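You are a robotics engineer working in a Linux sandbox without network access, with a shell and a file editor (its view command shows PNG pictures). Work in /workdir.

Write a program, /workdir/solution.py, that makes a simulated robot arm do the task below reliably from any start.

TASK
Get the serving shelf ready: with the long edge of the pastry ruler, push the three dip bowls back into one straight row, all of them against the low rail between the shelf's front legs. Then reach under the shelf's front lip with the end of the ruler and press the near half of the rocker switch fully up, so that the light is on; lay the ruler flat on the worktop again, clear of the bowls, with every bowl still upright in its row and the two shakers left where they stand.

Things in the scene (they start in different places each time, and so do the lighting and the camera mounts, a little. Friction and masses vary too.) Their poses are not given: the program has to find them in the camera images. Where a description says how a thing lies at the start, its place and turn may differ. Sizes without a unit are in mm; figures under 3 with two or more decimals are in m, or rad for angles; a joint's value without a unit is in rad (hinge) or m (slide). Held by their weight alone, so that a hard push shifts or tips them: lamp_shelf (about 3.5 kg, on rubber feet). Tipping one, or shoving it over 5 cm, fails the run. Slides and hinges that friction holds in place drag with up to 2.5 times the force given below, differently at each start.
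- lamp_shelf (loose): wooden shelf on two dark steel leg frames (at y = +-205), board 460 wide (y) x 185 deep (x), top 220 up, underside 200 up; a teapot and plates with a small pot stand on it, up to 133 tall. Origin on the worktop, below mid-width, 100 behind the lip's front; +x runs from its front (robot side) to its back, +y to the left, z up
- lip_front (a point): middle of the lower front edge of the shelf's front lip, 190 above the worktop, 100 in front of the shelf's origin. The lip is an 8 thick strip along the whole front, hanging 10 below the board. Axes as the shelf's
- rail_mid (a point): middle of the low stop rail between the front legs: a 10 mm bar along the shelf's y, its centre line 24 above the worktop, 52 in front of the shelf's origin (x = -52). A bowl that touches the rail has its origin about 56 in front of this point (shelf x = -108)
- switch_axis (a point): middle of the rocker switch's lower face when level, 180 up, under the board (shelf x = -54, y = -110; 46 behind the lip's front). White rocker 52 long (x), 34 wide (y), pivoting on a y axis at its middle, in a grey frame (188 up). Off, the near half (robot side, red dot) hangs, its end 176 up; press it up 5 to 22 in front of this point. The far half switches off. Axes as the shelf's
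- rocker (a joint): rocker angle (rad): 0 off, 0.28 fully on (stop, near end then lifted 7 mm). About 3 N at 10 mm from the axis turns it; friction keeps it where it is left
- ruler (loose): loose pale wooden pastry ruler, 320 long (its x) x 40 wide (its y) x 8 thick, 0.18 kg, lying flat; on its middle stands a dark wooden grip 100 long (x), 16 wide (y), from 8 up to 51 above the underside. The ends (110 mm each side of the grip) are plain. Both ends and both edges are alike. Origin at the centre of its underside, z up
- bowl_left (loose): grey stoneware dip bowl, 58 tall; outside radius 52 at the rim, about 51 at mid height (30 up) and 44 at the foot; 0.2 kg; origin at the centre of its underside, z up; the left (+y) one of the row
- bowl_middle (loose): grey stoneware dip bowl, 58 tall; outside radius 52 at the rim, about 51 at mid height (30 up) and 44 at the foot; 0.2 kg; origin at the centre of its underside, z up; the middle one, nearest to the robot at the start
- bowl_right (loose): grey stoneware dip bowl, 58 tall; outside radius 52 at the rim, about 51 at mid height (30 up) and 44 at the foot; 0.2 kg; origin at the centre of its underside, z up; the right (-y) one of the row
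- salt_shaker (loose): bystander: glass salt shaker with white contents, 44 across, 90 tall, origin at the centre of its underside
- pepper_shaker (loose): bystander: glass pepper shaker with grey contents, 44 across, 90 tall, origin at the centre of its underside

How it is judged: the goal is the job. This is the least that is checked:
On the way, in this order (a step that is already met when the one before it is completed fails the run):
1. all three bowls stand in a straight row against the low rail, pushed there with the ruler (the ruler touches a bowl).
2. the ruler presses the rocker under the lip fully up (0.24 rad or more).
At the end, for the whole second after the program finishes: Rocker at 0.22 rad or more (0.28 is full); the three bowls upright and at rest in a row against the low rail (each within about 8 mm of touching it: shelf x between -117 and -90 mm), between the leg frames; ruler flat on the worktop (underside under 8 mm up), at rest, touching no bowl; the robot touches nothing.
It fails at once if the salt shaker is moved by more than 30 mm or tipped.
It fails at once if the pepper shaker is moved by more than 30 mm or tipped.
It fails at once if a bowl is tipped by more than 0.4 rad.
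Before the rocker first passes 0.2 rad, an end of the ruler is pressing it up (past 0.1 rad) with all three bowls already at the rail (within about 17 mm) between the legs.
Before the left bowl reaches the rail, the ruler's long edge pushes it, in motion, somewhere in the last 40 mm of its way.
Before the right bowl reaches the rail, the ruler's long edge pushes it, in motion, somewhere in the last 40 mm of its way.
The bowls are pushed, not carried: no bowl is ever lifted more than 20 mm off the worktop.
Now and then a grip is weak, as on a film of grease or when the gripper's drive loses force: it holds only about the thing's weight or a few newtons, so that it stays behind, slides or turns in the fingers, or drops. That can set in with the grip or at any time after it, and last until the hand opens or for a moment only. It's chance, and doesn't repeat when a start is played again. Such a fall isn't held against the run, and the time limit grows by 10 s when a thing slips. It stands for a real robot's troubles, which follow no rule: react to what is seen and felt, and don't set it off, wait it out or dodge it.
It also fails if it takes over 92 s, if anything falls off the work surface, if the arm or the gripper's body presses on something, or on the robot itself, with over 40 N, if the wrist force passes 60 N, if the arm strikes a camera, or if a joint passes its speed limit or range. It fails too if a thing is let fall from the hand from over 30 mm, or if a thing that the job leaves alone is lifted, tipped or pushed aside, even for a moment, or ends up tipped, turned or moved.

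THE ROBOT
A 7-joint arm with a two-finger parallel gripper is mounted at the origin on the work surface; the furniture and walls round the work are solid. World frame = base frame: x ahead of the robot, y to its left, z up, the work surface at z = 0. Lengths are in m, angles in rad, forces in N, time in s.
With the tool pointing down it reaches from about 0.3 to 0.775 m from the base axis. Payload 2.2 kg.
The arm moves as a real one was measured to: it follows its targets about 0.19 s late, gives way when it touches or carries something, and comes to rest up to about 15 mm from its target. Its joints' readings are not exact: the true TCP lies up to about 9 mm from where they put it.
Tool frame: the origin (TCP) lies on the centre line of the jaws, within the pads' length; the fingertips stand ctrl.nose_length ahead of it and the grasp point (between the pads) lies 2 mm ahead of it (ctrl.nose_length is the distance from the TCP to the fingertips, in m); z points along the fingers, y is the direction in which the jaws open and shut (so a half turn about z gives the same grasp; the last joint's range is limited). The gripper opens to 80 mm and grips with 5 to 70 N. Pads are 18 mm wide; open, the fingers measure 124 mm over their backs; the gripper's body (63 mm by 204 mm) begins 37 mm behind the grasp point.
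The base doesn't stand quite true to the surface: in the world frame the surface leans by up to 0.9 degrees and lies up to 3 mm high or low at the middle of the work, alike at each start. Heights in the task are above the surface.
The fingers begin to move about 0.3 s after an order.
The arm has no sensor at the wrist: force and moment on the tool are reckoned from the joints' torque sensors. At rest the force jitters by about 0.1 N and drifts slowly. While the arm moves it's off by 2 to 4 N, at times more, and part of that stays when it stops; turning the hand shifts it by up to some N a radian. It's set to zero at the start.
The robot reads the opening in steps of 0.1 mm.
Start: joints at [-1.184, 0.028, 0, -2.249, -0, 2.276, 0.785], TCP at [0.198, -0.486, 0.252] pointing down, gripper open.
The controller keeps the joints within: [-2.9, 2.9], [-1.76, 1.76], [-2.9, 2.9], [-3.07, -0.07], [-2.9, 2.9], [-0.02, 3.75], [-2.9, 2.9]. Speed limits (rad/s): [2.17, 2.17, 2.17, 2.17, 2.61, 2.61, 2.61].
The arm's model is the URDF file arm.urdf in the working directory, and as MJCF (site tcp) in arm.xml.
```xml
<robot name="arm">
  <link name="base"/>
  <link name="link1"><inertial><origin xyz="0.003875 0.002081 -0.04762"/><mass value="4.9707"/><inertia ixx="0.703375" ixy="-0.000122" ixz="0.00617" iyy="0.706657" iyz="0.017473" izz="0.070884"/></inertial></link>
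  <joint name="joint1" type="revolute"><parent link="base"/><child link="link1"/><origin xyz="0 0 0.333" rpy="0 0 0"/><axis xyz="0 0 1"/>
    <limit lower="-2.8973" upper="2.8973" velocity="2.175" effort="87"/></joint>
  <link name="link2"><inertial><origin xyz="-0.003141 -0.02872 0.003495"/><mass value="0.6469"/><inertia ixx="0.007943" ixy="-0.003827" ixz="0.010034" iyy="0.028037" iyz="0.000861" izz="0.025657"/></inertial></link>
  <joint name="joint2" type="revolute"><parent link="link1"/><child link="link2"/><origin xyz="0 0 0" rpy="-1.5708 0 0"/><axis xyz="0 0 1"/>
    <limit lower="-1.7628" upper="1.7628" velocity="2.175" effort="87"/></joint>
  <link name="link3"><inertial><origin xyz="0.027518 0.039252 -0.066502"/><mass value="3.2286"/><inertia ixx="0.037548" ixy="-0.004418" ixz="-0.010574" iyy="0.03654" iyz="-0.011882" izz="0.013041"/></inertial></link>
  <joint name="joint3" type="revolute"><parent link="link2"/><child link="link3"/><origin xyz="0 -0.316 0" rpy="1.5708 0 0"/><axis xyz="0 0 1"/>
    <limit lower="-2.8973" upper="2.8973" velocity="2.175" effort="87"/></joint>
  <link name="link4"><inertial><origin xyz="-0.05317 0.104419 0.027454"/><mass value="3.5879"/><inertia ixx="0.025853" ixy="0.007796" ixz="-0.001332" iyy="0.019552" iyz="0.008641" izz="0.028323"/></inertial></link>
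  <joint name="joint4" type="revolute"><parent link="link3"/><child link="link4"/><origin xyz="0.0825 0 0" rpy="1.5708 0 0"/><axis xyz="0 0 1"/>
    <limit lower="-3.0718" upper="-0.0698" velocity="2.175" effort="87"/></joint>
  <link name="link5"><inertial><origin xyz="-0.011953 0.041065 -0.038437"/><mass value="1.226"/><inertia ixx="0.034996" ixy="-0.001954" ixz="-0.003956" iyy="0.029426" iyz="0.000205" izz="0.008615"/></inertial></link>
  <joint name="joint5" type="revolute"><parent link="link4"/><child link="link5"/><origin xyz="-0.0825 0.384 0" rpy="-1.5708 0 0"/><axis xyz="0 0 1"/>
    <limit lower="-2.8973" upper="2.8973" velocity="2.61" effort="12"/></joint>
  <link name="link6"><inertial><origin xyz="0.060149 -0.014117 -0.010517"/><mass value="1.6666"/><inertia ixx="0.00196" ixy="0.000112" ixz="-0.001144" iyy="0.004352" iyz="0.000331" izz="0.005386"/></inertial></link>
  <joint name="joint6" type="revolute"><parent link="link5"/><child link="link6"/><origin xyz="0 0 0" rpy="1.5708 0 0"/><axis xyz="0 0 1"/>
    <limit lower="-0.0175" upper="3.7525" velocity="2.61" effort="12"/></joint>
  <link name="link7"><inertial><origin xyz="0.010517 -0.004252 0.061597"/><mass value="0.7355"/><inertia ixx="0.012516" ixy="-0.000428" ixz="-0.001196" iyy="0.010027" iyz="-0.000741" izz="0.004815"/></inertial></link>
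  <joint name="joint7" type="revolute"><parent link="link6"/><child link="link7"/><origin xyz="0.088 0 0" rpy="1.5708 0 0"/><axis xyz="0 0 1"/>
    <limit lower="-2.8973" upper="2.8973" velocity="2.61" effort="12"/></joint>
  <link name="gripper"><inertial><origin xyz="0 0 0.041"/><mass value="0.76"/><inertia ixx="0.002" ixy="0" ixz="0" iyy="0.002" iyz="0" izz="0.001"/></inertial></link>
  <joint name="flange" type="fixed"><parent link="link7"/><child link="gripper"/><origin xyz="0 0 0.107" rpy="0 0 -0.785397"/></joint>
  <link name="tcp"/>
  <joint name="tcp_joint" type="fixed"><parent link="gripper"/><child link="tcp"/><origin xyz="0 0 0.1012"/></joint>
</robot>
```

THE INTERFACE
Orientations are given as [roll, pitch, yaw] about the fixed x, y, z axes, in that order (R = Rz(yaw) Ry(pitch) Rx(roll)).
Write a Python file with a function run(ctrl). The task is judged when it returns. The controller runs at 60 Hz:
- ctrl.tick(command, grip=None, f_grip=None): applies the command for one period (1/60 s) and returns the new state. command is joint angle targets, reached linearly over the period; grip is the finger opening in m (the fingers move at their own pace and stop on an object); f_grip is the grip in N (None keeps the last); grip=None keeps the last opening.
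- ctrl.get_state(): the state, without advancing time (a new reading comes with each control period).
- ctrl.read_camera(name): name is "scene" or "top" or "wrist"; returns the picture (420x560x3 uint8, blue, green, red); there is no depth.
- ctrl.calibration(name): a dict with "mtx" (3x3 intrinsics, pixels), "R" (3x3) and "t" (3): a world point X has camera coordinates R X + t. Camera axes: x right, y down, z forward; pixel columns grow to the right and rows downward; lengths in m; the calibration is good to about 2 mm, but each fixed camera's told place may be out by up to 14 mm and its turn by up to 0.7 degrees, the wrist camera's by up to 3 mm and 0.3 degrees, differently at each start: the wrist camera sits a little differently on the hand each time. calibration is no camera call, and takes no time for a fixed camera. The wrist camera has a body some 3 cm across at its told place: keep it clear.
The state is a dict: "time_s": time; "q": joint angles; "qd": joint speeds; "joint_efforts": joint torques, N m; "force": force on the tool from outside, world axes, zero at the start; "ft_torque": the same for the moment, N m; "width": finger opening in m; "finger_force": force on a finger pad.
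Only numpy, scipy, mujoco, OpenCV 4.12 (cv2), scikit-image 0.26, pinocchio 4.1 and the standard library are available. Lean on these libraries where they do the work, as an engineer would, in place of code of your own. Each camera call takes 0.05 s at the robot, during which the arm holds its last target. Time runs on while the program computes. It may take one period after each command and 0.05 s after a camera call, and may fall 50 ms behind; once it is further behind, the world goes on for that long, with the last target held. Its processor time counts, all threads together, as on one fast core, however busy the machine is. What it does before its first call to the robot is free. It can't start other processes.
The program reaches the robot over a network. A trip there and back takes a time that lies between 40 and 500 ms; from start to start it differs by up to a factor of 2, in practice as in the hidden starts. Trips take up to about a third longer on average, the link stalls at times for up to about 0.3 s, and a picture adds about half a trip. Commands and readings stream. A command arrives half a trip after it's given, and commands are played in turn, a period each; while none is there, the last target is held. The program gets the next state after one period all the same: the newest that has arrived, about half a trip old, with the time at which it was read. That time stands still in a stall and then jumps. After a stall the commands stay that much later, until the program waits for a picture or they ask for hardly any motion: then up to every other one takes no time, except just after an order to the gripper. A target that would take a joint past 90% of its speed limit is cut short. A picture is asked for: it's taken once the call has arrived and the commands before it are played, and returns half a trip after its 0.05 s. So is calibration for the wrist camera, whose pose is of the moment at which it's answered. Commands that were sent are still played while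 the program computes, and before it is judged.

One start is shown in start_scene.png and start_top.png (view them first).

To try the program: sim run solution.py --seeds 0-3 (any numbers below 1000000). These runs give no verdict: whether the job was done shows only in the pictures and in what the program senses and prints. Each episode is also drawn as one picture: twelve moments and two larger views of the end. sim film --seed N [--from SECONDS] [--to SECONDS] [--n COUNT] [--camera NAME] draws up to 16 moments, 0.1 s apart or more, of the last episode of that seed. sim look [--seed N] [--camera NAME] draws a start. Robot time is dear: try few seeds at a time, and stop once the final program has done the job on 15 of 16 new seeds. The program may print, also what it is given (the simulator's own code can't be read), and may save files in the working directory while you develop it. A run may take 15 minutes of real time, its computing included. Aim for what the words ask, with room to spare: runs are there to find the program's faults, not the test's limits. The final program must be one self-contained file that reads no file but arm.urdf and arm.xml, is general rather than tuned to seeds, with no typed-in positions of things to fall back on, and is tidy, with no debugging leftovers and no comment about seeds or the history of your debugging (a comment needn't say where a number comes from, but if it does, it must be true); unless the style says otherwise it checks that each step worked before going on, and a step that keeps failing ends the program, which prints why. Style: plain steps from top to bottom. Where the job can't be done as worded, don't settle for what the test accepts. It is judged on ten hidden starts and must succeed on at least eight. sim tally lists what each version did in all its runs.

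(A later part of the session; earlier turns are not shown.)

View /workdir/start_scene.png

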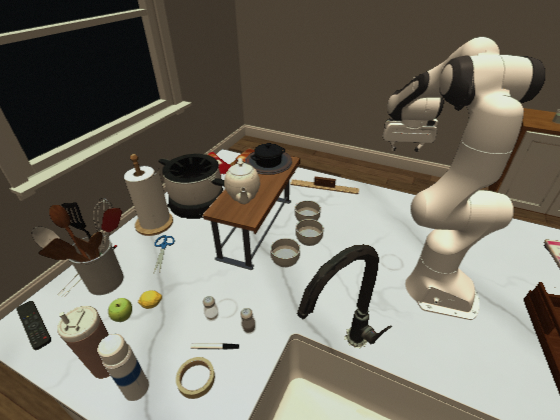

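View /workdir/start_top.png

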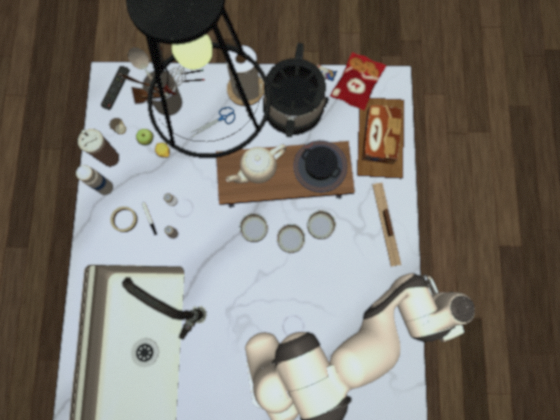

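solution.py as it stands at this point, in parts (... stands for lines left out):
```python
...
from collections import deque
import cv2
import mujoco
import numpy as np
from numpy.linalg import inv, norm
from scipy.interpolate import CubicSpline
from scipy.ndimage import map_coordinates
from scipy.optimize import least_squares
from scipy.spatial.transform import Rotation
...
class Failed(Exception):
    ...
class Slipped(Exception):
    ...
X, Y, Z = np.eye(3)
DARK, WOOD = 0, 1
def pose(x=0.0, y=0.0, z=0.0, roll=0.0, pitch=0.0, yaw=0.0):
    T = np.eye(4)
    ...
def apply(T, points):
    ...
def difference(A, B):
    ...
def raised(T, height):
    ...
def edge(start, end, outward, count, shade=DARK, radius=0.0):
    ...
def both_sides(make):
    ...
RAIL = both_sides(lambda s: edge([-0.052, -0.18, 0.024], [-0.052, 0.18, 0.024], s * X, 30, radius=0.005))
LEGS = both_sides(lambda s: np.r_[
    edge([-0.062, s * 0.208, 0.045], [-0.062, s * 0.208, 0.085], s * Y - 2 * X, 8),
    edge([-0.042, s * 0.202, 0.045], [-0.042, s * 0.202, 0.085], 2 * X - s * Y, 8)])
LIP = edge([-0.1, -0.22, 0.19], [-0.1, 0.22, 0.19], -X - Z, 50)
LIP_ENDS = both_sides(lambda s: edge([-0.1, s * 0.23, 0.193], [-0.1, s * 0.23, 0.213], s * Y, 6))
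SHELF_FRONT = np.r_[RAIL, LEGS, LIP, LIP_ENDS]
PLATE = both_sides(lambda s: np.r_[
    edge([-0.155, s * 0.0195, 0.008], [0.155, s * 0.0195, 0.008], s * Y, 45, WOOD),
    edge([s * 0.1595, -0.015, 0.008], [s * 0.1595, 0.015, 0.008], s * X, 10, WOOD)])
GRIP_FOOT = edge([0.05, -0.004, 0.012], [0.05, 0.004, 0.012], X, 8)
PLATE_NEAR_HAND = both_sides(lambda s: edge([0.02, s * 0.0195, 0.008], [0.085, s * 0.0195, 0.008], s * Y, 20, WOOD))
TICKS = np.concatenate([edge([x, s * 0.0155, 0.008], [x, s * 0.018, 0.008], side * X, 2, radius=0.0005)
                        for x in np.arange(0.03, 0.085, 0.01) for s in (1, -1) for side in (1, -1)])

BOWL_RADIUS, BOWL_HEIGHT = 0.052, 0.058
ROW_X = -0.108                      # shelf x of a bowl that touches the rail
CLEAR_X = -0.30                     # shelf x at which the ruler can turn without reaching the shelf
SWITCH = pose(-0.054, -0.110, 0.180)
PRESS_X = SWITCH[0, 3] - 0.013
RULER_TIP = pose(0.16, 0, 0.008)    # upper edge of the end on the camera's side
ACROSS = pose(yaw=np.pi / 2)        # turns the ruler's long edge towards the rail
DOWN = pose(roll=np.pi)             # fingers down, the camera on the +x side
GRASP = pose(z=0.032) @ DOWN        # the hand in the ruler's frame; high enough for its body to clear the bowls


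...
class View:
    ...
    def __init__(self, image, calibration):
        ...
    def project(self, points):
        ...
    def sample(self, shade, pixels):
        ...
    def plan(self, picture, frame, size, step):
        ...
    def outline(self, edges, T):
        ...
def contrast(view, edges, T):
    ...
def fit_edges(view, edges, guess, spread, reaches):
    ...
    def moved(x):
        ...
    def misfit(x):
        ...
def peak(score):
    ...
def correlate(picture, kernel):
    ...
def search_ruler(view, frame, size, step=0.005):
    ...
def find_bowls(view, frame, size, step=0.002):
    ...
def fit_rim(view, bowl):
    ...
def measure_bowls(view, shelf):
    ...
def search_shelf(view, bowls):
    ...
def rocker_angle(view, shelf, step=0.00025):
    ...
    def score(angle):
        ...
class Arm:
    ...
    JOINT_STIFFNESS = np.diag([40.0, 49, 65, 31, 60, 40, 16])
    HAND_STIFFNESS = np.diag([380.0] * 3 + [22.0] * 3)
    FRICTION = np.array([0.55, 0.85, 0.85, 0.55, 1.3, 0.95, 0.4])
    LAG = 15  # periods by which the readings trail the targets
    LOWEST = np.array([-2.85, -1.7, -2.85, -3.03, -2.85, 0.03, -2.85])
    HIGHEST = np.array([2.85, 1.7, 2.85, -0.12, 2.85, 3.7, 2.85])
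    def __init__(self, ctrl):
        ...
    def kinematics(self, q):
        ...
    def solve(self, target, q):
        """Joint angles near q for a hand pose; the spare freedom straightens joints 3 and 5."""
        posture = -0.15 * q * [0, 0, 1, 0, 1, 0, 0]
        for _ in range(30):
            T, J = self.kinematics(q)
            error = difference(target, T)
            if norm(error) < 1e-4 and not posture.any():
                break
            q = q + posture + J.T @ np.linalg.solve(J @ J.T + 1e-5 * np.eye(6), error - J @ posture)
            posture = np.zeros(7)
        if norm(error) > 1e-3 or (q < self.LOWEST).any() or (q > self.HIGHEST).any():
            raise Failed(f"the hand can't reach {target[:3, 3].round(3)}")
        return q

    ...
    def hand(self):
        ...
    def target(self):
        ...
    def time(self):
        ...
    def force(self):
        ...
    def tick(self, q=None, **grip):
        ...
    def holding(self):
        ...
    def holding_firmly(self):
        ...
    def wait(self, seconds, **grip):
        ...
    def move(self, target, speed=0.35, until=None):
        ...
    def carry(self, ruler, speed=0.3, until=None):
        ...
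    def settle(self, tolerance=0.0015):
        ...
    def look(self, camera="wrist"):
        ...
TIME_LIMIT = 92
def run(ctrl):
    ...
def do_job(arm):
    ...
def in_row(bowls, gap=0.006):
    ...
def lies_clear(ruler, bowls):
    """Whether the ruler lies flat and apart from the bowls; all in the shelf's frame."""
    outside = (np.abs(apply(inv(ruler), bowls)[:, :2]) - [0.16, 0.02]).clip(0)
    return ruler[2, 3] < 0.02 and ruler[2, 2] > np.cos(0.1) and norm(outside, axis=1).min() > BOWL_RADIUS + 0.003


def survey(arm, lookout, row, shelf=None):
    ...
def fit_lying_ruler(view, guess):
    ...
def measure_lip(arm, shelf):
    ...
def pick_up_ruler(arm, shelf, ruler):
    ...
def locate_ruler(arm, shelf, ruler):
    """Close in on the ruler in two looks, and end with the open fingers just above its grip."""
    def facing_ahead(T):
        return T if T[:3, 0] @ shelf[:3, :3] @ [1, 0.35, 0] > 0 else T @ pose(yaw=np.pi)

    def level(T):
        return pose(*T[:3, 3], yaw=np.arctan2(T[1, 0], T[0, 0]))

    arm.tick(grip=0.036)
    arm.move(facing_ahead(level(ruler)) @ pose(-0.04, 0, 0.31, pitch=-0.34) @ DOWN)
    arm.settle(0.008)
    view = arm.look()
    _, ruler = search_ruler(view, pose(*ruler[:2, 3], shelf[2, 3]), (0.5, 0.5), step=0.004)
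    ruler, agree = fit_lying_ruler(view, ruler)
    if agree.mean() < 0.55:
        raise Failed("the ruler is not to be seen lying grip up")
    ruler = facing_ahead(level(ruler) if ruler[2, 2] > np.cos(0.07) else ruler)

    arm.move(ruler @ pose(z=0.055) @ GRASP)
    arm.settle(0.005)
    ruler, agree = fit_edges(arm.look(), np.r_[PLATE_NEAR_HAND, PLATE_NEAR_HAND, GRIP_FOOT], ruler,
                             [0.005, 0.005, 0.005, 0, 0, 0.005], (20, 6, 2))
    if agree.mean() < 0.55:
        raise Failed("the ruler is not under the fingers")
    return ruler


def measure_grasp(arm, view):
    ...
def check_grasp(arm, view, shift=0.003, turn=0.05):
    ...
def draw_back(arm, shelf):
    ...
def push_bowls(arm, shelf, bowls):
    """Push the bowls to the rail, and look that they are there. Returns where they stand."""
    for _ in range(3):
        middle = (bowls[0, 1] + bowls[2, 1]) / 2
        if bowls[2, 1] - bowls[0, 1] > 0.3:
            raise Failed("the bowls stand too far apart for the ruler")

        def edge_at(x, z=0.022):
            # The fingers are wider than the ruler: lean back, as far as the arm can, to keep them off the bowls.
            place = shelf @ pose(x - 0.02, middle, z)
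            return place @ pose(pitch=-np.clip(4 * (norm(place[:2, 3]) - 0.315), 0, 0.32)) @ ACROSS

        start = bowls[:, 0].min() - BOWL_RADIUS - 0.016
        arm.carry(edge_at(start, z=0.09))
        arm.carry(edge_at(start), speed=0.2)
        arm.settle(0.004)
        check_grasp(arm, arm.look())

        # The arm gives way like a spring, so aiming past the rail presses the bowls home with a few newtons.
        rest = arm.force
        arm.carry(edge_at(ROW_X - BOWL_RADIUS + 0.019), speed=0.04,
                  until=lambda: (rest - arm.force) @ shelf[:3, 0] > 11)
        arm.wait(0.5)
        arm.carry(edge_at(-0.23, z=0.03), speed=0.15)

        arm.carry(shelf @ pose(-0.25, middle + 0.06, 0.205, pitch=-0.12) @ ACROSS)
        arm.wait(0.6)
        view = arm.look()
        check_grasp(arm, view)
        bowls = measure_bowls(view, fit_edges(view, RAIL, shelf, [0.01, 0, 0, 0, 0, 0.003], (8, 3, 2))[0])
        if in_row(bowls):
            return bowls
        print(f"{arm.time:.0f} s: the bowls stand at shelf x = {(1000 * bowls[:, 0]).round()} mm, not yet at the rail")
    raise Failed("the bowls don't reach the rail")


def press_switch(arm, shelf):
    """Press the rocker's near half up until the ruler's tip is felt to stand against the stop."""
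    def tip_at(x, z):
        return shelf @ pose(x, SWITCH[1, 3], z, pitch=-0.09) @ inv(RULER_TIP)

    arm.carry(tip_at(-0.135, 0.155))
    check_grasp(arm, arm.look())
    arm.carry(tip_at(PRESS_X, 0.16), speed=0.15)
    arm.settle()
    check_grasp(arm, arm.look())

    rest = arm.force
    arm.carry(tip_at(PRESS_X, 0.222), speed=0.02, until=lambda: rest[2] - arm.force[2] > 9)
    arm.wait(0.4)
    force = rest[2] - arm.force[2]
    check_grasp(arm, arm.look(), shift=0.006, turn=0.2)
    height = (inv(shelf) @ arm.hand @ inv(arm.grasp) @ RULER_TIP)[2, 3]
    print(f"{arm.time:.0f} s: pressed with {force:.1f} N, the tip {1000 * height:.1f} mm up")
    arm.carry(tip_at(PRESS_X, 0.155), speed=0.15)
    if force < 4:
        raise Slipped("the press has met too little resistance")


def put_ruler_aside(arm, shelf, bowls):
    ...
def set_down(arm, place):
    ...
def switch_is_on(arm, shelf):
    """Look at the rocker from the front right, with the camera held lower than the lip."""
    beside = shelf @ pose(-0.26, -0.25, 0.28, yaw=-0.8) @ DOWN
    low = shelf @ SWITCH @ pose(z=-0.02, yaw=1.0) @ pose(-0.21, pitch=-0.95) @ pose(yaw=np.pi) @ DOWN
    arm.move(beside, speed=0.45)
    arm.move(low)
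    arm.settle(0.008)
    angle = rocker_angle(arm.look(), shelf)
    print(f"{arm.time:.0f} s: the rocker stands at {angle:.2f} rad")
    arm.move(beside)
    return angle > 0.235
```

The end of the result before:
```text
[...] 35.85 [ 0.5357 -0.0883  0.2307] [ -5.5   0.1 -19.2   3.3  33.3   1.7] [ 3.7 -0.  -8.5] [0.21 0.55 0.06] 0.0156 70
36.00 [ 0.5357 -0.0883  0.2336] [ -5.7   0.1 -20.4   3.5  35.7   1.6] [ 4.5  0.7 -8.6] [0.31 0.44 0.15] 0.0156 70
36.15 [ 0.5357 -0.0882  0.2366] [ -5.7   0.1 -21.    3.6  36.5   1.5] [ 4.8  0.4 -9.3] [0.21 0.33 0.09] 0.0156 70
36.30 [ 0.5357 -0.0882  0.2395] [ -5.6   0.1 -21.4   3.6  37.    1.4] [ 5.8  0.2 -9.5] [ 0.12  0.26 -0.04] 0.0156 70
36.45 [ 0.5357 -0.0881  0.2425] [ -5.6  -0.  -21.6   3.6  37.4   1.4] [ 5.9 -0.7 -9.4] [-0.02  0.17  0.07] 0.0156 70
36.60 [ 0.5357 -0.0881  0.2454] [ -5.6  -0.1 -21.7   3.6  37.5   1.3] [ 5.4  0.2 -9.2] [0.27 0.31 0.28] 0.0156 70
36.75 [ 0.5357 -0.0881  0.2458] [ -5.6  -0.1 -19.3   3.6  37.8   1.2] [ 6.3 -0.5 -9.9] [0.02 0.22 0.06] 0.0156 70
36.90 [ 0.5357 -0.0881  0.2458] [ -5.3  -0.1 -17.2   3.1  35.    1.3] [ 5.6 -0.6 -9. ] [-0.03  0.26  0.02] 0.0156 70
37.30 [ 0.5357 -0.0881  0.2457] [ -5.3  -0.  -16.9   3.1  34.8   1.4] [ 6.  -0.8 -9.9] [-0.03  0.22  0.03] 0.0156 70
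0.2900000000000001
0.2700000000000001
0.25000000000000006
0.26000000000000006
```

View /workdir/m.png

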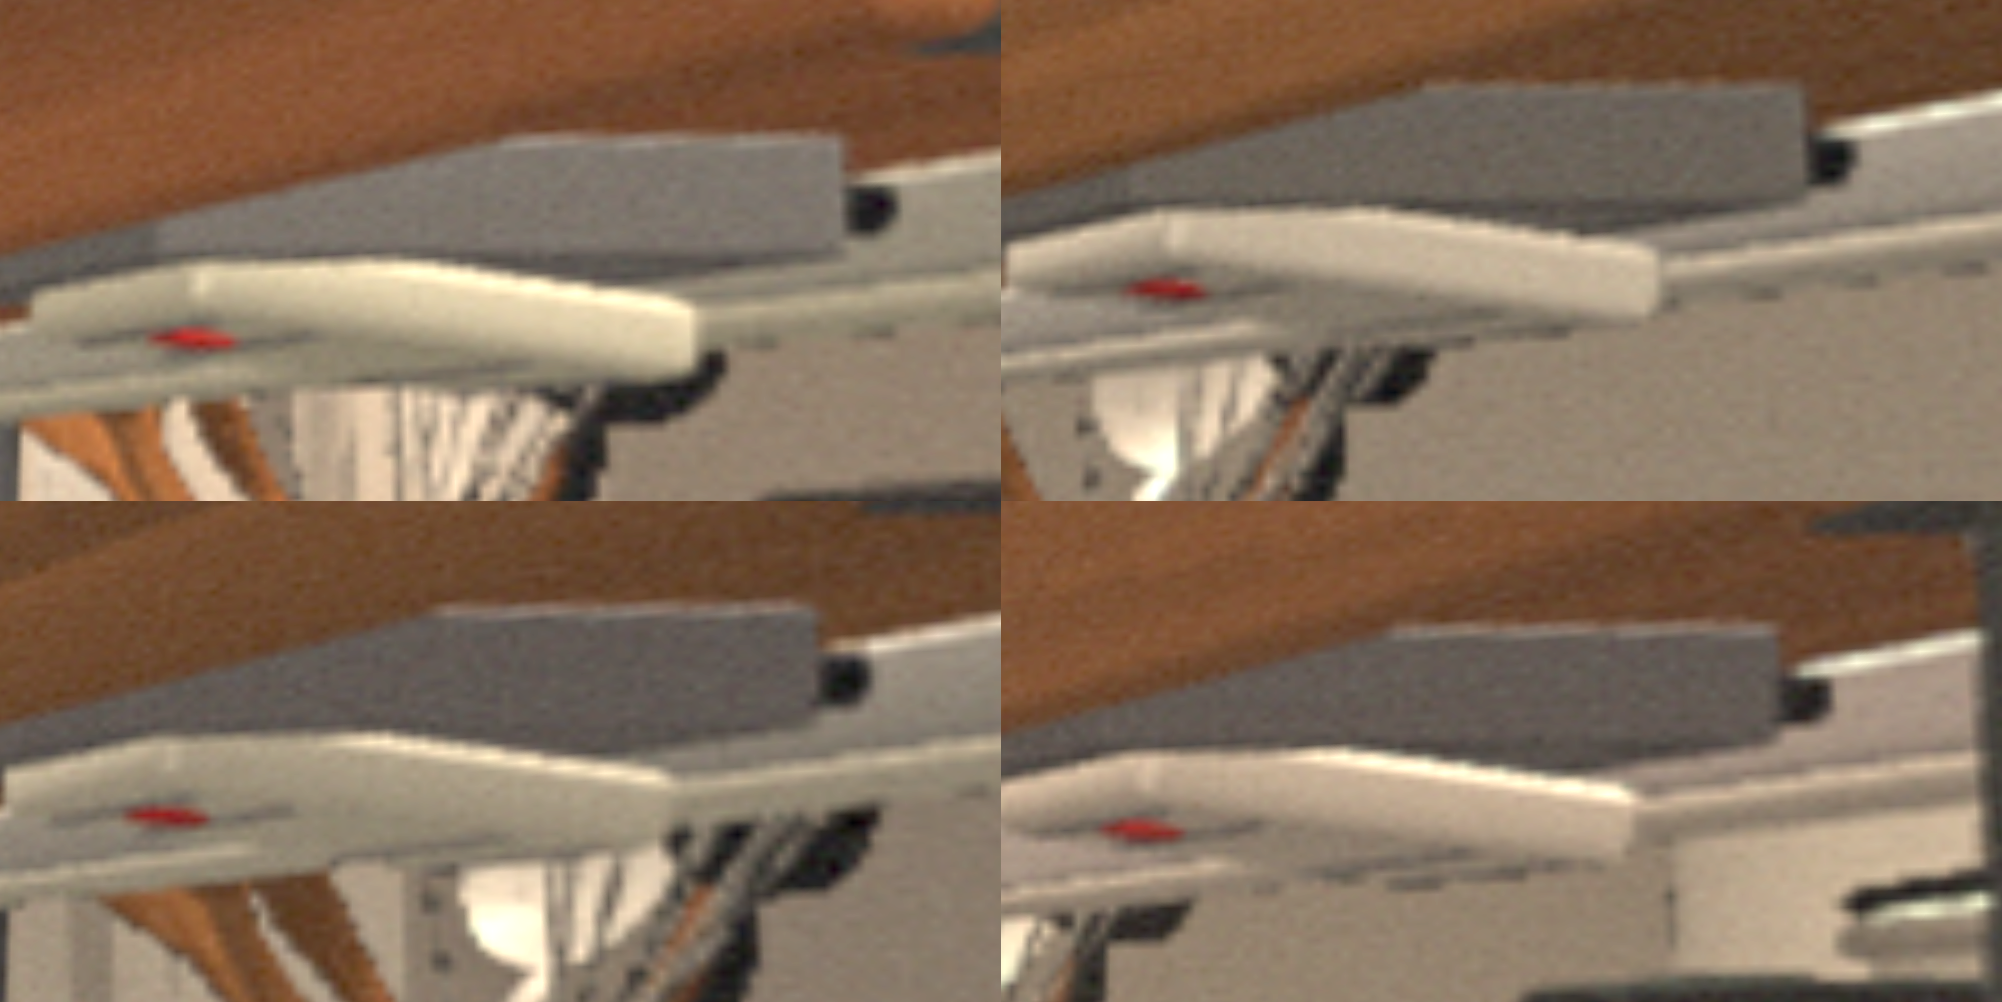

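```bash
cd /workdir; python3 - <<'E'
s=open('solution.py').read()
def rep(a,b):
    global s
    assert a in s,a
    s=s.replace(a,b)
rep("PRESS_X = SWITCH[0, 3] - 0.013","PRESS_X = SWITCH[0, 3] - 0.016")
rep('''    rest = arm.force
    arm.carry(tip_at(PRESS_X, 0.222), speed=0.02, until=lambda: rest[2] - arm.force[2] > 9)
''','''    # Under the load the arm and the grip give way, down and back, so the aim is well above and a little beyond.
    rest = arm.force
    arm.carry(tip_at(PRESS_X + 0.007, 0.216), speed=0.02, until=lambda: rest[2] - arm.force[2] > 9)
''')
rep('''    arm.carry(tip_at(PRESS_X, 0.155), speed=0.15)
    if force < 4:
        raise Slipped("the press has met too little resistance")
''','''    if force < 3.5:
        raise Slipped("the press has met too little resistance")
    arm.watch = None
    arm.carry(tip_at(PRESS_X, 0.155), speed=0.15)
''')
rep("def edge_at(x, z=0.022)","def edge_at(x, z=0.016)")
rep("BOWL_RADIUS - 0.016","BOWL_RADIUS - 0.024")
rep("edge_at(-0.23, z=0.03)","edge_at(-0.23)")
rep("ruler[2, 3] < 0.02 and ruler[2, 2] > np.cos(0.1)","ruler[2, 3] < 0.025 and ruler[2, 2] > np.cos(0.15)")
rep("np.cos(0.07)","np.cos(0.1)")
rep("return angle > 0.235","return angle > 0.22")
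open('solution.py','w').write(s)
E
cat solution.py hook.py > x.py; sim run x.py --seeds 11,15,25,29 2>&1 | grep -v drawn
```

```text
seed 11: ran (19.87 s, 0.41 s of it while the program computed)
  peaks (forces smoothed over 0.04 s; joint_speed as a share of its limit): {'wrist_N': 2.63, 'joint_speed': 0.62}
  printed:
    key 56157
       survey 4.4 [ 0.6599  0.1016  0.0083 -0.0195 -0.0007 -0.1132] [-152.2 -122.4 -196.3    4.4 -169.8  129.4] [ 0.5543 -0.4282  0.0083  0.      0.      0.2618]
       lip [-0.0032  0.      0.      0.      0.      0.0048]
       ruler 12.7 [ 0.5712 -0.4382  0.0091  0.      0.      0.2537]
       grasp 15.8 [ -2.    2.8  32.3 -11.2  -1.3] [ 125.7 -491.3   -2.1   18.1    4.6  364.8]
       grasp 16.9 [ -2.1   2.9  32.4 -10.7  -1.3] [ 131.7 -496.2   84.7    9.9   -2.   363.4]
    Stopped: the hand can't reach [ 0.334 -0.053  0.127]
seed 15: ran (25.49 s, 0.48 s of it while the program computed)
  peaks (forces smoothed over 0.04 s; joint_speed as a share of its limit): {'wrist_N': 3.2, 'joint_speed': 0.58}
  printed:
    key 56178
       survey 3.9 [ 0.6899  0.0397  0.0108 -0.016   0.0046 -0.1059] [-156.5 -110.  -206.5   10.1 -155.3  113.1] [ 0.3536 -0.4057  0.0108  0.      0.      3.0543]
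       lip [-0.0018 -0.      0.      0.      0.      0.0035]
       ruler 11.4 [ 0.3505 -0.4185  0.0122  0.      0.     -0.0627]
       grasp 14.4 [-1.4 -0.6 33.3 -6.5 -0.3] [-128.  -483.7   -0.7   15.5    1.4   41.2]
       grasp 15.5 [-1.5 -0.4 33.7 -6.2 -0.5] [-123.3 -488.9   84.1   11.1   -4.6   39.7]
       grasp 24.1 [-1.4 -0.5 33.1 -4.7 -0.4] [-305.2  163.6   25.2 -317.4   -6.  1568.9]
    Stopped: the hand can't reach [0.504 0.06  0.059]
seed 25: ran (72.97 s, 0.78 s of it while the program computed)
  peaks (forces smoothed over 0.04 s; joint_speed as a share of its limit): {'wrist_N': 9.14, 'joint_speed': 0.75}
  printed:
    key 53897
       survey 3.3 [ 0.6476 -0.0468  0.0082 -0.0152  0.0023 -0.025 ] [-162.9 -112.7 -212.6   -4.2 -175.1  114.4] [ 0.3669 -0.2429  0.0082  0.      0.      2.9671]
       lip [-0.003   0.      0.      0.      0.      0.0024]
       ruler 9.5 [ 0.3755 -0.2434  0.0108  0.      0.     -0.1493]
       grasp 11.8 [ 1.9  0.2 34.7  5.5 -0.6] [-106.6 -223.2    5.    14.3   -7.7 -125.8]
       grasp 12.9 [ 1.5  0.4 35.7  5.9 -0.5] [-102.9 -225.8   89.4   14.3  -13.3 -125.5]
       grasp 16.5 [ 1.9  0.3 34.8 10.2 -0.6] [-310.5  160.3   23.2  -87.3   -4.8 1570.3]
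       grasp 46.2 [ 2.   0.3 35.1 12.8 -0.5] [-250.8  223.4  209.5 -116.3  -19.  1575.9]
       row 46.2 [-109.5 -107.  -109.2    5.1 -109.4  118.3]
       grasp 47.9 [ 2.  -0.1 34.8  7.  -5.8] [-137.8 -107.1  149.4   11.3  -76.6   22.8]
       grasp 50.3 [ 2.   0.2 34.9  7.7 -0.5] [ -70.2 -112.1  160.1   -5.1  -91.3   -3.2]
       grasp 53.9 [  3.   -0.1  35.  -95.8  -1.4] [ -74.5 -107.9  182.2   -1.4   47.3   -3.5]
    54 s: pressed with 7.5 N, the tip 182.2 mm up
       grasp 57.9 [  3.   -0.2  35.  -68.7   0.9] [-228.4   96.6   92.8   10.1   -7.9 1555. ]
       survey 65.8 [ 0.6455 -0.0463  0.0058 -0.0176  0.0059 -0.0272] [-109.1 -113.1 -109.5    0.9 -109.5  114.6] [ 0.414  -0.1044  0.0124  0.     -0.0627  1.5591]
    70 s: the rocker stands at 0.28 rad
    Done after 72 s; the bowls stand at shelf x = [-109. -109. -110.] mm.
seed 29: ran (19.11 s, 0.4 s of it while the program computed)
  peaks (forces smoothed over 0.04 s; joint_speed as a share of its limit): {'wrist_N': 2.76, 'joint_speed': 0.63}
  printed:
    key 57122
       survey 4.5 [ 0.6301  0.1353  0.0092 -0.0178  0.0006 -0.049 ] [-141.4 -111.9 -215.2   -4.4 -171.1  110.8] [ 0.5237 -0.4235  0.0092  0.      0.      0.    ]
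       lip [-0.0023  0.      0.     -0.      0.      0.0045]
       ruler 12.5 [ 0.523  -0.4359  0.0119  0.      0.     -0.056 ]
       grasp 15.5 [-2.1  2.4 32.6 -1.1 -2.1] [  82.6 -579.9    0.3   17.2    0.9   -8.7]
       grasp 16.6 [-2.2  2.5 32.8 -1.5 -2. ] [  88.5 -585.1   87.    12.3   -7.2   -9.9]
    Stopped: the hand can't reach [ 0.306 -0.081  0.131]
4 run
```

```bash
cd /workdir; cat > ik_test.py <<'E'
import solution as S, sys
from solution import *
np.set_printoptions(precision=2,suppress=True,linewidth=170)
class C:
    def get_state(s): return dict(q=np.array([-1.184,0.028,0,-2.249,0,2.276,.785]),force=np.zeros(3))
def seq(sh,r,bx,lean):
    G=GRASP
    def e(x,z=.016):
        p=sh@pose(x-.02,0,z); return p@pose(pitch=-lean(p,sh))@ACROSS@G
    tip=lambda x,z: sh@pose(x,-.11,z,pitch=-.09)@inv(RULER_TIP)@G
    row=apply(sh,[-.175,0,0]); look=pose(row[0]-.15,row[1],.45,pitch=-.68)@DOWN
    x=(inv(sh)@r)[0,3]; st=bx-.076; pl=sh@pose(-.229,-.06)@ACROSS; pl2=sh@pose(bx-.12,-.06)@ACROSS
    be=sh@pose(-.26,-.25,.28,yaw=-.8)@DOWN
    return [('look',look,.45),('lip',sh@pose(-.16,-.11,.29,pitch=-.45)@DOWN,.35),('lip2',sh@pose(-.25,-.15,.31,pitch=-.34)@DOWN,.35),('hover',r@pose(-.04,0,.31,pitch=-.34)@DOWN,.35),('pre',r@pose(z=.055)@G,.35),('grasp',r@G,.12),('lift',raised(r@G,.085),.2),
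     ('back',pose(*sh[:3,0]*min(-.3-x,0))@raised(r@G,.085),.3),('cross',e(st,.09),.3),('down',e(st),.2),('push',e(-.141),.04),('off',e(-.23),.15),('check',sh@pose(-.25,.06,.205,pitch=-.12)@ACROSS@G,.3),
     ('turn',tip(-.135,.155),.3),('in',tip(-.07,.16),.15),('press',tip(-.063,.216),.02),('out',tip(-.14,.14),.3),('park',raised(pl,.085)@G,.3),('lay',raised(pl,-.025)@G,.15),('up',raised(pl,.07)@G,.25),('look2',look,.45),('beside',be,.45),
     ('low',sh@SWITCH@pose(z=-0.02,yaw=1.0)@pose(-0.21,pitch=-0.95)@pose(yaw=np.pi)@DOWN,.35),('beside2',be,.35),('hover2',pl2@pose(-.04,0,.31,pitch=-.34)@DOWN,.35),('grasp2',pl2@G,.35)]
def test(lean,N=60,verbose=True):
    rng=np.random.default_rng(0); st={}; fails={}
    for k in range(N):
        a=Arm(C()); rec=[]
        def tk(q): a.q=q; rec.append(q)
        a.tick=tk
        sh=pose(rng.uniform(.625,.78) if k%2 else rng.uniform(.625,.66),rng.uniform(-.06,.18),.009,-.017,.003,rng.uniform(-.14,.14)); r=pose(rng.uniform(.33,.6),rng.uniform(-.44,-.21),.01,yaw=rng.uniform(-1.2,1.9))
        for n,T,v in seq(sh,r,rng.uniform(-.22,-.195),lean):
            rec.clear()
            try: a.move(T,v)
            except Failed as ex: fails.setdefault(n,[]).append((sh[:2,3].round(2),a.q.round(2))); break
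            R=np.array(rec); st.setdefault(n,[]).append((R.min(0),R.max(0),len(R)/60,norm(difference(T,a.target))))
    for n,v in st.items():
        if verbose or n in('cross','down','push','off','check'): print(n.ljust(7),np.min([x[0] for x in v],0),np.max([x[1] for x in v],0),'t %.1f %.1f'%(np.median([x[2] for x in v]),max(x[2] for x in v)),'err %.4f'%max(x[3] for x in v))
    for n,v in fails.items(): print('FAIL',n,len(v),v[:3])
L0=lambda p,sh: np.clip(4*(norm(p[:2,3])-.315),0,.32)
if __name__=='__main__':
    import inspect,textwrap
    src=textwrap.dedent(inspect.getsource(Arm.solve))
    for post in ("-0.15 * q * [0, 0, 1, 0, 1, 0, 0]","0*q","-0.1*q*[0,0,0,0,1,0,0]","-0.1*q*[0,0,.15,0,1,0,0]"):
        exec(src.replace("-0.15 * q * [0, 0, 1, 0, 1, 0, 0]",post),S.__dict__); Arm.solve=S.solve; print('==',post); test(L0,verbose=False)
E
python3 ik_test.py
```

```text
== -0.15 * q * [0, 0, 1, 0, 1, 0, 0]
cross   [-0.91 -0.25 -0.17 -3.03 -0.98  2.34 -1.89] [ 0.32  0.61  0.8  -1.73  1.    3.21  1.22] t 2.1 6.6 err 0.0000
down    [-1.1  -0.24 -0.75 -2.99 -2.08  2.79 -2.68] [ 1.01  0.44  0.95 -2.5   2.1   3.48  1.22] t 1.8 10.3 err 0.0001
push    [-0.72  0.11 -0.61 -2.96 -2.08  3.   -2.68] [ 0.83  0.63  0.55 -2.09  2.1   3.48  1.22] t 3.8 4.2 err 0.0001
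off     [-0.49  0.25 -0.59 -2.91 -1.06  3.   -1.72] [ 1.06  0.63  0.31 -2.09  1.04  3.49  0.46] t 0.9 1.6 err 0.0001
check   [-2.28 -0.5  -2.13 -2.95 -0.91  2.18 -1.74] [ 2.48  0.82  2.11 -2.15  1.11  3.49  0.14] t 4.2 18.8 err 0.0000
FAIL cross 4 [(array([0.64, 0.13]), array([-0.83,  0.12, -0.01, -2.54,  0.  ,  2.66,  0.52])), (array([0.65, 0.16]), array([-0.71,  0.13, -0.04, -2.51,  0.01,  2.65, -0.1 ])), (array([0.64, 0.18]), array([-0.59, -0.06, -0.06, -2.79, -0.01,  2.72, -0.15]))]
FAIL down 1 [(array([ 0.69, -0.01]), array([-0.17, -0.03,  0.24, -2.85,  1.  ,  3.13, -1.83]))]
== 0*q
cross   [-1.69 -0.28 -0.27 -3.03 -1.03  2.34 -1.92] [ 0.15  0.61  1.62 -1.73  1.01  3.21  1.36] t 2.1 6.8 err 0.0001
down    [-2.64 -0.38 -0.76 -2.99 -2.15  2.78 -2.84] [ 0.79  0.51  2.72 -2.37  2.24  3.63  1.07] t 2.6 11.4 err 0.0001
push    [-2.72 -0.49 -0.76 -2.95 -2.15  2.73 -2.84] [ 0.79  0.71  2.84 -2.    2.24  3.63  1.07] t 3.8 5.3 err 0.0001
off     [-2.72 -0.49 -0.91 -2.89 -2.12  2.73 -2.81] [ 0.86  0.71  2.84 -2.    1.89  3.61  1.3 ] t 0.9 4.8 err 0.0001
check   [-2.48 -0.49 -1.17 -2.93 -2.12  2.28 -2.2 ] [ 1.25  0.6   2.62 -2.14  1.48  3.56  1.3 ] t 4.8 18.5 err 0.0000
FAIL low 8 [(array([0.74, 0.07]), array([-2.1 , -0.48,  1.6 , -2.09,  0.53,  2.05,  0.71])), (array([0.75, 0.13]), array([-2.51,  0.2 ,  2.33, -2.32, -0.19,  2.17,  1.61])), (array([0.75, 0.04]), array([-2.69, -0.13,  2.25, -2.06,  0.1 ,  2.15,  1.01]))]
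FAIL look2 11 [(array([ 0.65, -0.02]), array([-2.5 , -0.18,  2.32, -2.59,  0.27,  2.71, -1.3 ])), (array([0.65, 0.16]), array([-1.83, -0.2 ,  2.15, -2.62,  0.35,  2.69, -0.76])), (array([ 0.78, -0.06]), array([-1.04,  0.57,  0.81, -2.11, -0.66,  2.42, -0.68]))]
FAIL push 5 [(array([0.64, 0.1 ]), array([-2.46, -0.21,  2.72, -2.92, -0.16,  3.3 , -0.39])), (array([0.71, 0.01]), array([-2.64, -0.33,  2.62, -2.85, -0.39,  3.48, -0.33])), (array([0.7 , 0.16]), array([-2.14, -0.35,  2.48, -2.84, -0.34,  3.43, -0.11]))]
FAIL cross 3 [(array([0.64, 0.13]), array([-1.22,  0.13,  0.36, -2.54, -0.1 ,  2.66,  0.59])), (array([0.64, 0.18]), array([-0.88, -0.06,  0.24, -2.79,  0.04,  2.72, -0.18])), (array([0.63, 0.14]), array([-0.56, -0.11, -0.04, -2.84, -0.01,  2.74, -0.82]))]
FAIL check 1 [(array([0.71, 0.01]), array([ 0.07,  0.42,  0.15, -2.38,  1.89,  3.27, -2.56]))]
FAIL down 2 [(array([0.71, 0.05]), array([ 0.15, -0.05,  0.03, -2.92,  0.65,  3.2 , -1.38])), (array([ 0.69, -0.01]), array([-0.28, -0.03,  0.36, -2.85,  1.01,  3.13, -1.84]))]
FAIL turn 1 [(array([ 0.63, -0.06]), array([-2.45,  0.6 ,  2.41, -2.79, -0.59,  2.35, -0.37]))]
== -0.1*q*[0,0,0,0,1,0,0]
cross   [-0.99 -0.25 -0.47 -3.02 -1.12  2.34 -1.94] [ 0.32  0.61  1.36 -1.73  1.01  3.21  1.23] t 2.0 6.8 err 0.0000
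down    [-2.72 -0.31 -2.74 -2.99 -2.06  2.79 -2.71] [ 2.82  0.43  2.74 -2.48  2.12  3.5   1.17] t 2.2 16.4 err 0.0001
push    [-2.62 -0.42 -0.73 -2.96 -2.06  2.79 -2.7 ] [ 0.8   0.63  2.82 -2.09  2.12  3.48  1.17] t 3.8 4.2 err 0.0001
off     [-2.62 -0.42 -0.85 -2.91 -1.98  2.89 -2.55] [ 1.    0.63  2.82 -2.09  1.93  3.49  1.29] t 0.9 3.2 err 0.0001
check   [-2.37 -0.63 -2.47 -2.94 -1.98  2.34 -2.55] [ 2.83  0.52  2.7  -2.15  1.92  3.49  1.29] t 3.6 18.0 err 0.0000
FAIL out 3 [(array([0.65, 0.  ]), array([ 2.6 ,  0.31, -2.75, -2.67,  0.16,  2.46,  0.62])), (array([0.64, 0.02]), array([ 2.59,  0.31, -2.77, -2.68,  0.18,  2.46,  0.48])), (array([0.63, 0.1 ]), array([ 2.75,  0.33, -2.77, -2.69,  0.17,  2.46,  0.56]))]
FAIL park 5 [(array([0.65, 0.02]), array([ 2.67,  0.3 , -2.84, -2.93,  0.21,  2.73,  0.45])), (array([0.64, 0.08]), array([ 2.72,  0.27, -2.82, -2.9 ,  0.21,  2.73,  0.39])), (array([0.63, 0.11]), array([ 2.8 ,  0.3 , -2.85, -2.93,  0.21,  2.73,  0.41]))]
FAIL cross 5 [(array([0.64, 0.13]), array([-0.72,  0.12, -0.12, -2.54,  0.03,  2.66,  0.5 ])), (array([0.65, 0.16]), array([-0.62,  0.14, -0.13, -2.51,  0.04,  2.65, -0.12])), (array([0.64, 0.18]), array([-0.48, -0.06, -0.17, -2.79, -0.03,  2.72, -0.13]))]
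FAIL push 2 [(array([0.71, 0.05]), array([ 2.82, -0.31, -2.74, -2.88,  0.32,  3.5 , -1.19])), (array([0.71, 0.01]), array([-2.72, -0.31,  2.74, -2.86, -0.25,  3.47, -0.46]))]
FAIL check 2 [(array([0.63, 0.13]), array([ 0.57,  0.28, -0.31, -2.9 , -0.08,  3.45, -0.56])), (array([0.63, 0.03]), array([ 0.84,  0.32, -0.66, -2.88, -0.28,  3.42, -0.15]))]
FAIL down 1 [(array([ 0.69, -0.01]), array([-0.28, -0.03,  0.36, -2.85,  1.01,  3.13, -1.84]))]
== -0.1*q*[0,0,.15,0,1,0,0]
cross   [-0.87 -0.25 -0.29 -3.03 -1.05  2.34 -1.92] [ 0.3   0.61  1.25 -1.73  1.02  3.21  1.22] t 2.1 6.8 err 0.0000
down    [-2.66 -0.33 -2.63 -2.99 -2.06  2.79 -2.71] [ 2.73  0.43  2.65 -2.49  2.12  3.51  1.18] t 2.2 13.4 err 0.0001
push    [-2.62 -0.43 -0.7  -2.96 -2.06  2.83 -2.7 ] [ 0.78  0.63  2.81 -2.09  2.12  3.48  1.18] t 3.8 4.2 err 0.0001
off     [-2.62 -0.43 -0.74 -2.91 -2.    2.94 -1.98] [ 0.95  0.63  2.81 -2.09  1.31  3.49  1.28] t 0.9 2.4 err 0.0001
check   [-2.49 -0.61 -2.4  -2.94 -2.    2.35 -1.64] [ 2.78  0.57  2.62 -2.15  0.97  3.49  1.28] t 3.7 19.1 err 0.0000
FAIL cross 4 [(array([0.64, 0.13]), array([-0.76,  0.12, -0.09, -2.54,  0.02,  2.66,  0.51])), (array([0.65, 0.16]), array([-0.65,  0.14, -0.1 , -2.51,  0.03,  2.65, -0.11])), (array([0.64, 0.18]), array([-0.51, -0.06, -0.14, -2.79, -0.02,  2.72, -0.14]))]
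FAIL look2 1 [(array([0.66, 0.14]), array([-2.14, -0.15,  2.37, -2.61,  0.22,  2.71, -0.74]))]
FAIL push 2 [(array([0.71, 0.05]), array([ 2.73, -0.32, -2.63, -2.87,  0.44,  3.51, -1.29])), (array([0.71, 0.01]), array([-2.66, -0.33,  2.65, -2.85, -0.36,  3.48, -0.36]))]
FAIL hover2 2 [(array([0.63, 0.03]), array([ 1.76,  0.69, -2.28, -2.6 ,  0.55,  2.05,  0.79])), (array([0.64, 0.04]), array([ 1.78,  0.68, -2.26, -2.58,  0.55,  2.05,  0.83]))]
FAIL down 1 [(array([ 0.69, -0.01]), array([-0.33, -0.03,  0.4 , -2.85,  1.02,  3.13, -1.85]))]
```

```bash
cd /workdir; cat > ik2.py <<'E'
from ik_test import *
import ik_test as K, inspect,textwrap
src=textwrap.dedent(inspect.getsource(Arm.solve))
print('no lean'); test(lambda p,sh:0,verbose=False)
exec(src.replace("-0.15 * q * [0, 0, 1, 0, 1, 0, 0]","-0.15*(q-self.rest)*[0,0,1,0,1,0,0]"),S.__dict__); Arm.solve=S.solve
mv=Arm.move; seq0=K.seq; names={}
def seq(*a):
    for n,T,v in seq0(*a):
        Arm.rest=P if n in('cross','down','push','off') else np.zeros(7); yield n,T,v
K.seq=seq
for q3,q5 in ((.6,-.8),(1,-1),(1,-1.5),(1.4,-1.2)):
    P=np.array([0,0,q3,0,q5,0,0]); print('==',q3,q5); test(lambda p,sh:.3,verbose=False)
E
python3 ik2.py
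```

```text
no lean
cross   [-0.91 -0.24 -0.06 -2.97 -0.13  2.34 -1.89] [ 0.28  0.61  0.35 -1.73  0.11  2.74  1.22] t 1.7 2.4 err 0.0001
down    [-0.38 -0.22 -0.03 -2.95 -0.15  2.57 -1.04] [ 0.49  0.41  0.35 -2.33  0.11  3.03 -0.1 ] t 0.7 0.8 err 0.0001
push    [-0.21  0.1  -0.03 -2.92 -0.15  2.5  -1.01] [ 0.49  0.68  0.04 -1.84 -0.02  3.03 -0.1 ] t 3.9 4.2 err 0.0001
off     [-0.14  0.19 -0.04 -2.76 -0.05  2.5  -1.02] [ 0.49  0.68 -0.01 -1.84 -0.02  2.95 -0.2 ] t 0.9 0.9 err 0.0000
check   [-0.14 -0.47 -0.04 -2.84 -0.13  2.39 -1.02] [ 0.58  0.5   0.06 -2.15  0.01  2.95  0.  ] t 1.0 1.0 err 0.0000
== 0.6 -0.8
cross   [-1.34 -0.19 -0.19 -3.03 -0.97  2.34 -1.89] [ 0.18  0.61  1.1  -1.73  1.13  3.19  1.13] t 2.5 3.9 err 0.0001
down    [-2.53 -0.5  -2.33 -3.03 -2.01  2.86 -1.91] [ 2.39  0.45  2.45 -2.37  1.16  3.59  1.16] t 2.7 11.4 err 0.0001
push    [-0.81  0.25 -0.1  -2.96 -2.01  2.77 -1.13] [ 0.14  0.69  0.79 -1.99  0.19  3.51  1.16] t 3.9 4.2 err 0.0001
off     [-0.69  0.32 -0.33 -2.78 -1.77  2.77 -0.59] [ 0.3   0.69  0.55 -1.99 -0.41  3.41  0.98] t 0.9 1.0 err 0.0001
check   [-0.76 -0.3  -0.32 -2.81 -1.77  2.38 -1.09] [ 0.39  0.51  0.72 -2.15  0.22  3.41  0.98] t 2.9 4.0 err 0.0000
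FAIL cross 24 [(array([0.65, 0.  ]), array([-0.67, -0.02, -0.01, -2.73, -0.  ,  2.71, -1.52])), (array([0.65, 0.1 ]), array([-0.82,  0.34, -0.01, -2.2 ,  0.01,  2.53, -1.09])), (array([0.65, 0.02]), array([-0.81,  0.22, -0.04, -2.38,  0.02,  2.6 , -0.81]))]
FAIL down 3 [(array([ 0.65, -0.02]), array([-0.07, -0.17,  0.18, -3.01,  1.1 ,  3.13, -1.88])), (array([ 0.66, -0.04]), array([-0.31, -0.14,  0.41, -2.96,  1.13,  3.11, -1.87])), (array([ 0.66, -0.02]), array([-0.04, -0.13,  0.16, -3.  ,  0.78,  3.18, -1.47]))]
FAIL push 7 [(array([0.64, 0.1 ]), array([-1.91, -0.49,  2.06, -2.88, -0.91,  3.59,  0.34])), (array([0.66, 0.14]), array([-1.76, -0.45,  2.08, -2.85, -0.88,  3.48,  0.52])), (array([0.71, 0.01]), array([-2.37, -0.45,  2.25, -2.74, -1.03,  3.53,  0.27]))]
== 1 -1
cross   [-2.26 -0.19 -0.04 -3.03 -1.1   2.34 -1.99] [ 0.06  0.61  1.91 -1.73  1.24  3.18  1.13] t 3.0 6.0 err 0.0001
down    [-2.53 -0.52 -0.51 -3.03 -1.9   2.73 -2.84] [ 0.83  0.56  2.45 -2.36  2.22  3.62  1.11] t 3.2 11.4 err 0.0001
push    [-1.08  0.28 -0.51 -2.88 -1.9   2.58 -2.84] [ 0.83  0.82  0.9  -1.96  2.22  3.45  1.11] t 4.0 4.3 err 0.0000
off     [-1.11  0.31 -0.41 -2.79 -1.74  2.58 -1.14] [ 0.29  0.82  0.85 -1.96  0.4   3.4   0.98] t 0.9 2.5 err 0.0001
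check   [-1.11 -0.3  -0.41 -2.81 -1.74  2.38 -1.11] [ 0.29  0.65  0.92 -2.15  0.26  3.4   0.98] t 2.8 4.8 err 0.0000
FAIL cross 23 [(array([0.65, 0.  ]), array([-0.67, -0.02, -0.01, -2.73, -0.  ,  2.71, -1.52])), (array([0.65, 0.1 ]), array([-0.82,  0.34, -0.01, -2.2 ,  0.01,  2.53, -1.09])), (array([0.65, 0.02]), array([-0.81,  0.22, -0.04, -2.38,  0.02,  2.6 , -0.81]))]
FAIL down 5 [(array([ 0.65, -0.02]), array([-0.37, -0.18,  0.5 , -2.98,  1.24,  3.08, -1.99])), (array([0.64, 0.12]), array([-0.32, -0.18,  0.8 , -3.02,  0.41,  3.17, -0.77])), (array([ 0.71, -0.01]), array([-2.08,  0.04,  1.91, -2.86, -0.56,  3.14, -0.41]))]
FAIL push 7 [(array([0.64, 0.1 ]), array([-1.91, -0.5 ,  2.05, -2.87, -0.92,  3.6 ,  0.36])), (array([0.66, 0.14]), array([-1.75, -0.47,  2.06, -2.84, -0.93,  3.49,  0.57])), (array([0.71, 0.01]), array([-2.36, -0.46,  2.24, -2.73, -1.04,  3.53,  0.28]))]
== 1 -1.5
cross   [-2.07 -0.18 -0.13 -3.03 -1.26  2.34 -1.97] [ 0.15  0.61  1.54 -1.73  1.22  3.18  1.13] t 2.7 5.8 err 0.0001
down    [-2.52 -0.58 -2.38 -3.   -1.96  2.61 -2.85] [ 2.44  0.72  2.42 -2.36  2.24  3.64  1.11] t 1.9 11.4 err 0.0001
push    [-1.42  0.27 -0.56 -2.88 -1.96  2.43 -2.84] [ 0.89  0.98  0.99 -1.95  2.24  3.45  1.11] t 3.9 4.8 err 0.0000
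off     [-1.34  0.31 -0.51 -2.82 -1.83  2.43 -1.38] [ 0.43  0.98  0.99 -1.95  0.6   3.45  0.98] t 0.9 3.5 err 0.0001
check   [-2.01 -0.37 -0.51 -2.87 -1.83  2.25 -1.06] [ 0.43  0.85  2.   -2.15  0.28  3.45  0.98] t 3.1 7.7 err 0.0000
FAIL cross 24 [(array([0.65, 0.  ]), array([-0.67, -0.02, -0.01, -2.73, -0.  ,  2.71, -1.52])), (array([0.65, 0.1 ]), array([-0.82,  0.34, -0.01, -2.2 ,  0.01,  2.53, -1.09])), (array([0.65, 0.02]), array([-0.81,  0.22, -0.04, -2.38,  0.02,  2.6 , -0.81]))]
FAIL down 4 [(array([ 0.65, -0.02]), array([-0.3 , -0.18,  0.43, -2.99,  1.22,  3.09, -1.97])), (array([0.64, 0.1 ]), array([-0.33, -0.17,  0.72, -3.03,  0.24,  3.17, -0.67])), (array([0.66, 0.08]), array([-0.31, -0.16,  0.61, -3.03,  0.13,  3.18, -0.65]))]
FAIL push 2 [(array([0.71, 0.01]), array([-2.23, -0.58,  2.1 , -2.69, -1.2 ,  3.64,  0.49])), (array([ 0.69, -0.  ]), array([ 2.43, -0.36, -2.37, -2.88,  0.68,  3.53, -1.56]))]
== 1.4 -1.2
cross   [-2.54 -0.22 -0.4  -3.03 -1.26  2.34 -2.04] [ 0.27  0.61  2.05 -1.73  1.32  3.17  1.2 ] t 3.0 9.2 err 0.0001
down    [-2.55 -0.54 -2.22 -3.03 -1.9   2.51 -1.73] [ 2.08  0.78  2.53 -2.36  0.74  3.62  1.  ] t 2.7 12.5 err 0.0001
push    [-1.5   0.28 -0.07 -2.88 -1.9   2.35 -1.  ] [ 0.03  1.05  1.1  -1.95  0.12  3.45  1.  ] t 3.8 4.2 err 0.0000
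off     [-1.51  0.46  0.1  -2.59 -1.82  2.35 -0.3 ] [-0.17  1.05  1.13 -1.95 -0.7   3.14  0.83] t 0.9 1.7 err 0.0001
check   [-2.   -0.24  0.34 -2.74 -1.82  2.25 -0.94] [ 0.1   0.94  2.   -2.15  0.19  3.02  0.83] t 3.0 7.0 err 0.0000
FAIL cross 19 [(array([0.65, 0.  ]), array([-0.67, -0.02, -0.01, -2.73, -0.  ,  2.71, -1.52])), (array([0.65, 0.02]), array([-0.81,  0.22, -0.04, -2.38,  0.02,  2.6 , -0.81])), (array([0.64, 0.13]), array([-0.83,  0.12, -0.01, -2.54,  0.  ,  2.66,  0.52]))]
FAIL down 8 [(array([ 0.65, -0.02]), array([-0.57, -0.2 ,  0.71, -2.97,  1.32,  3.04, -2.04])), (array([0.65, 0.1 ]), array([-0.34, -0.18,  0.83, -3.02,  0.7 ,  3.16, -1.04])), (array([0.67, 0.06]), array([-2.24,  0.17,  2.02, -2.9 , -1.23,  3.07,  0.08]))]
FAIL push 13 [(array([0.64, 0.1 ]), array([-1.9 , -0.51,  2.04, -2.87, -0.94,  3.61,  0.38])), (array([0.66, 0.14]), array([-1.74, -0.49,  2.04, -2.83, -0.99,  3.5 ,  0.63])), (array([ 0.65, -0.06]), array([ 2.08, -0.38, -2.22, -2.92,  0.65,  3.54, -1.73]))]
```

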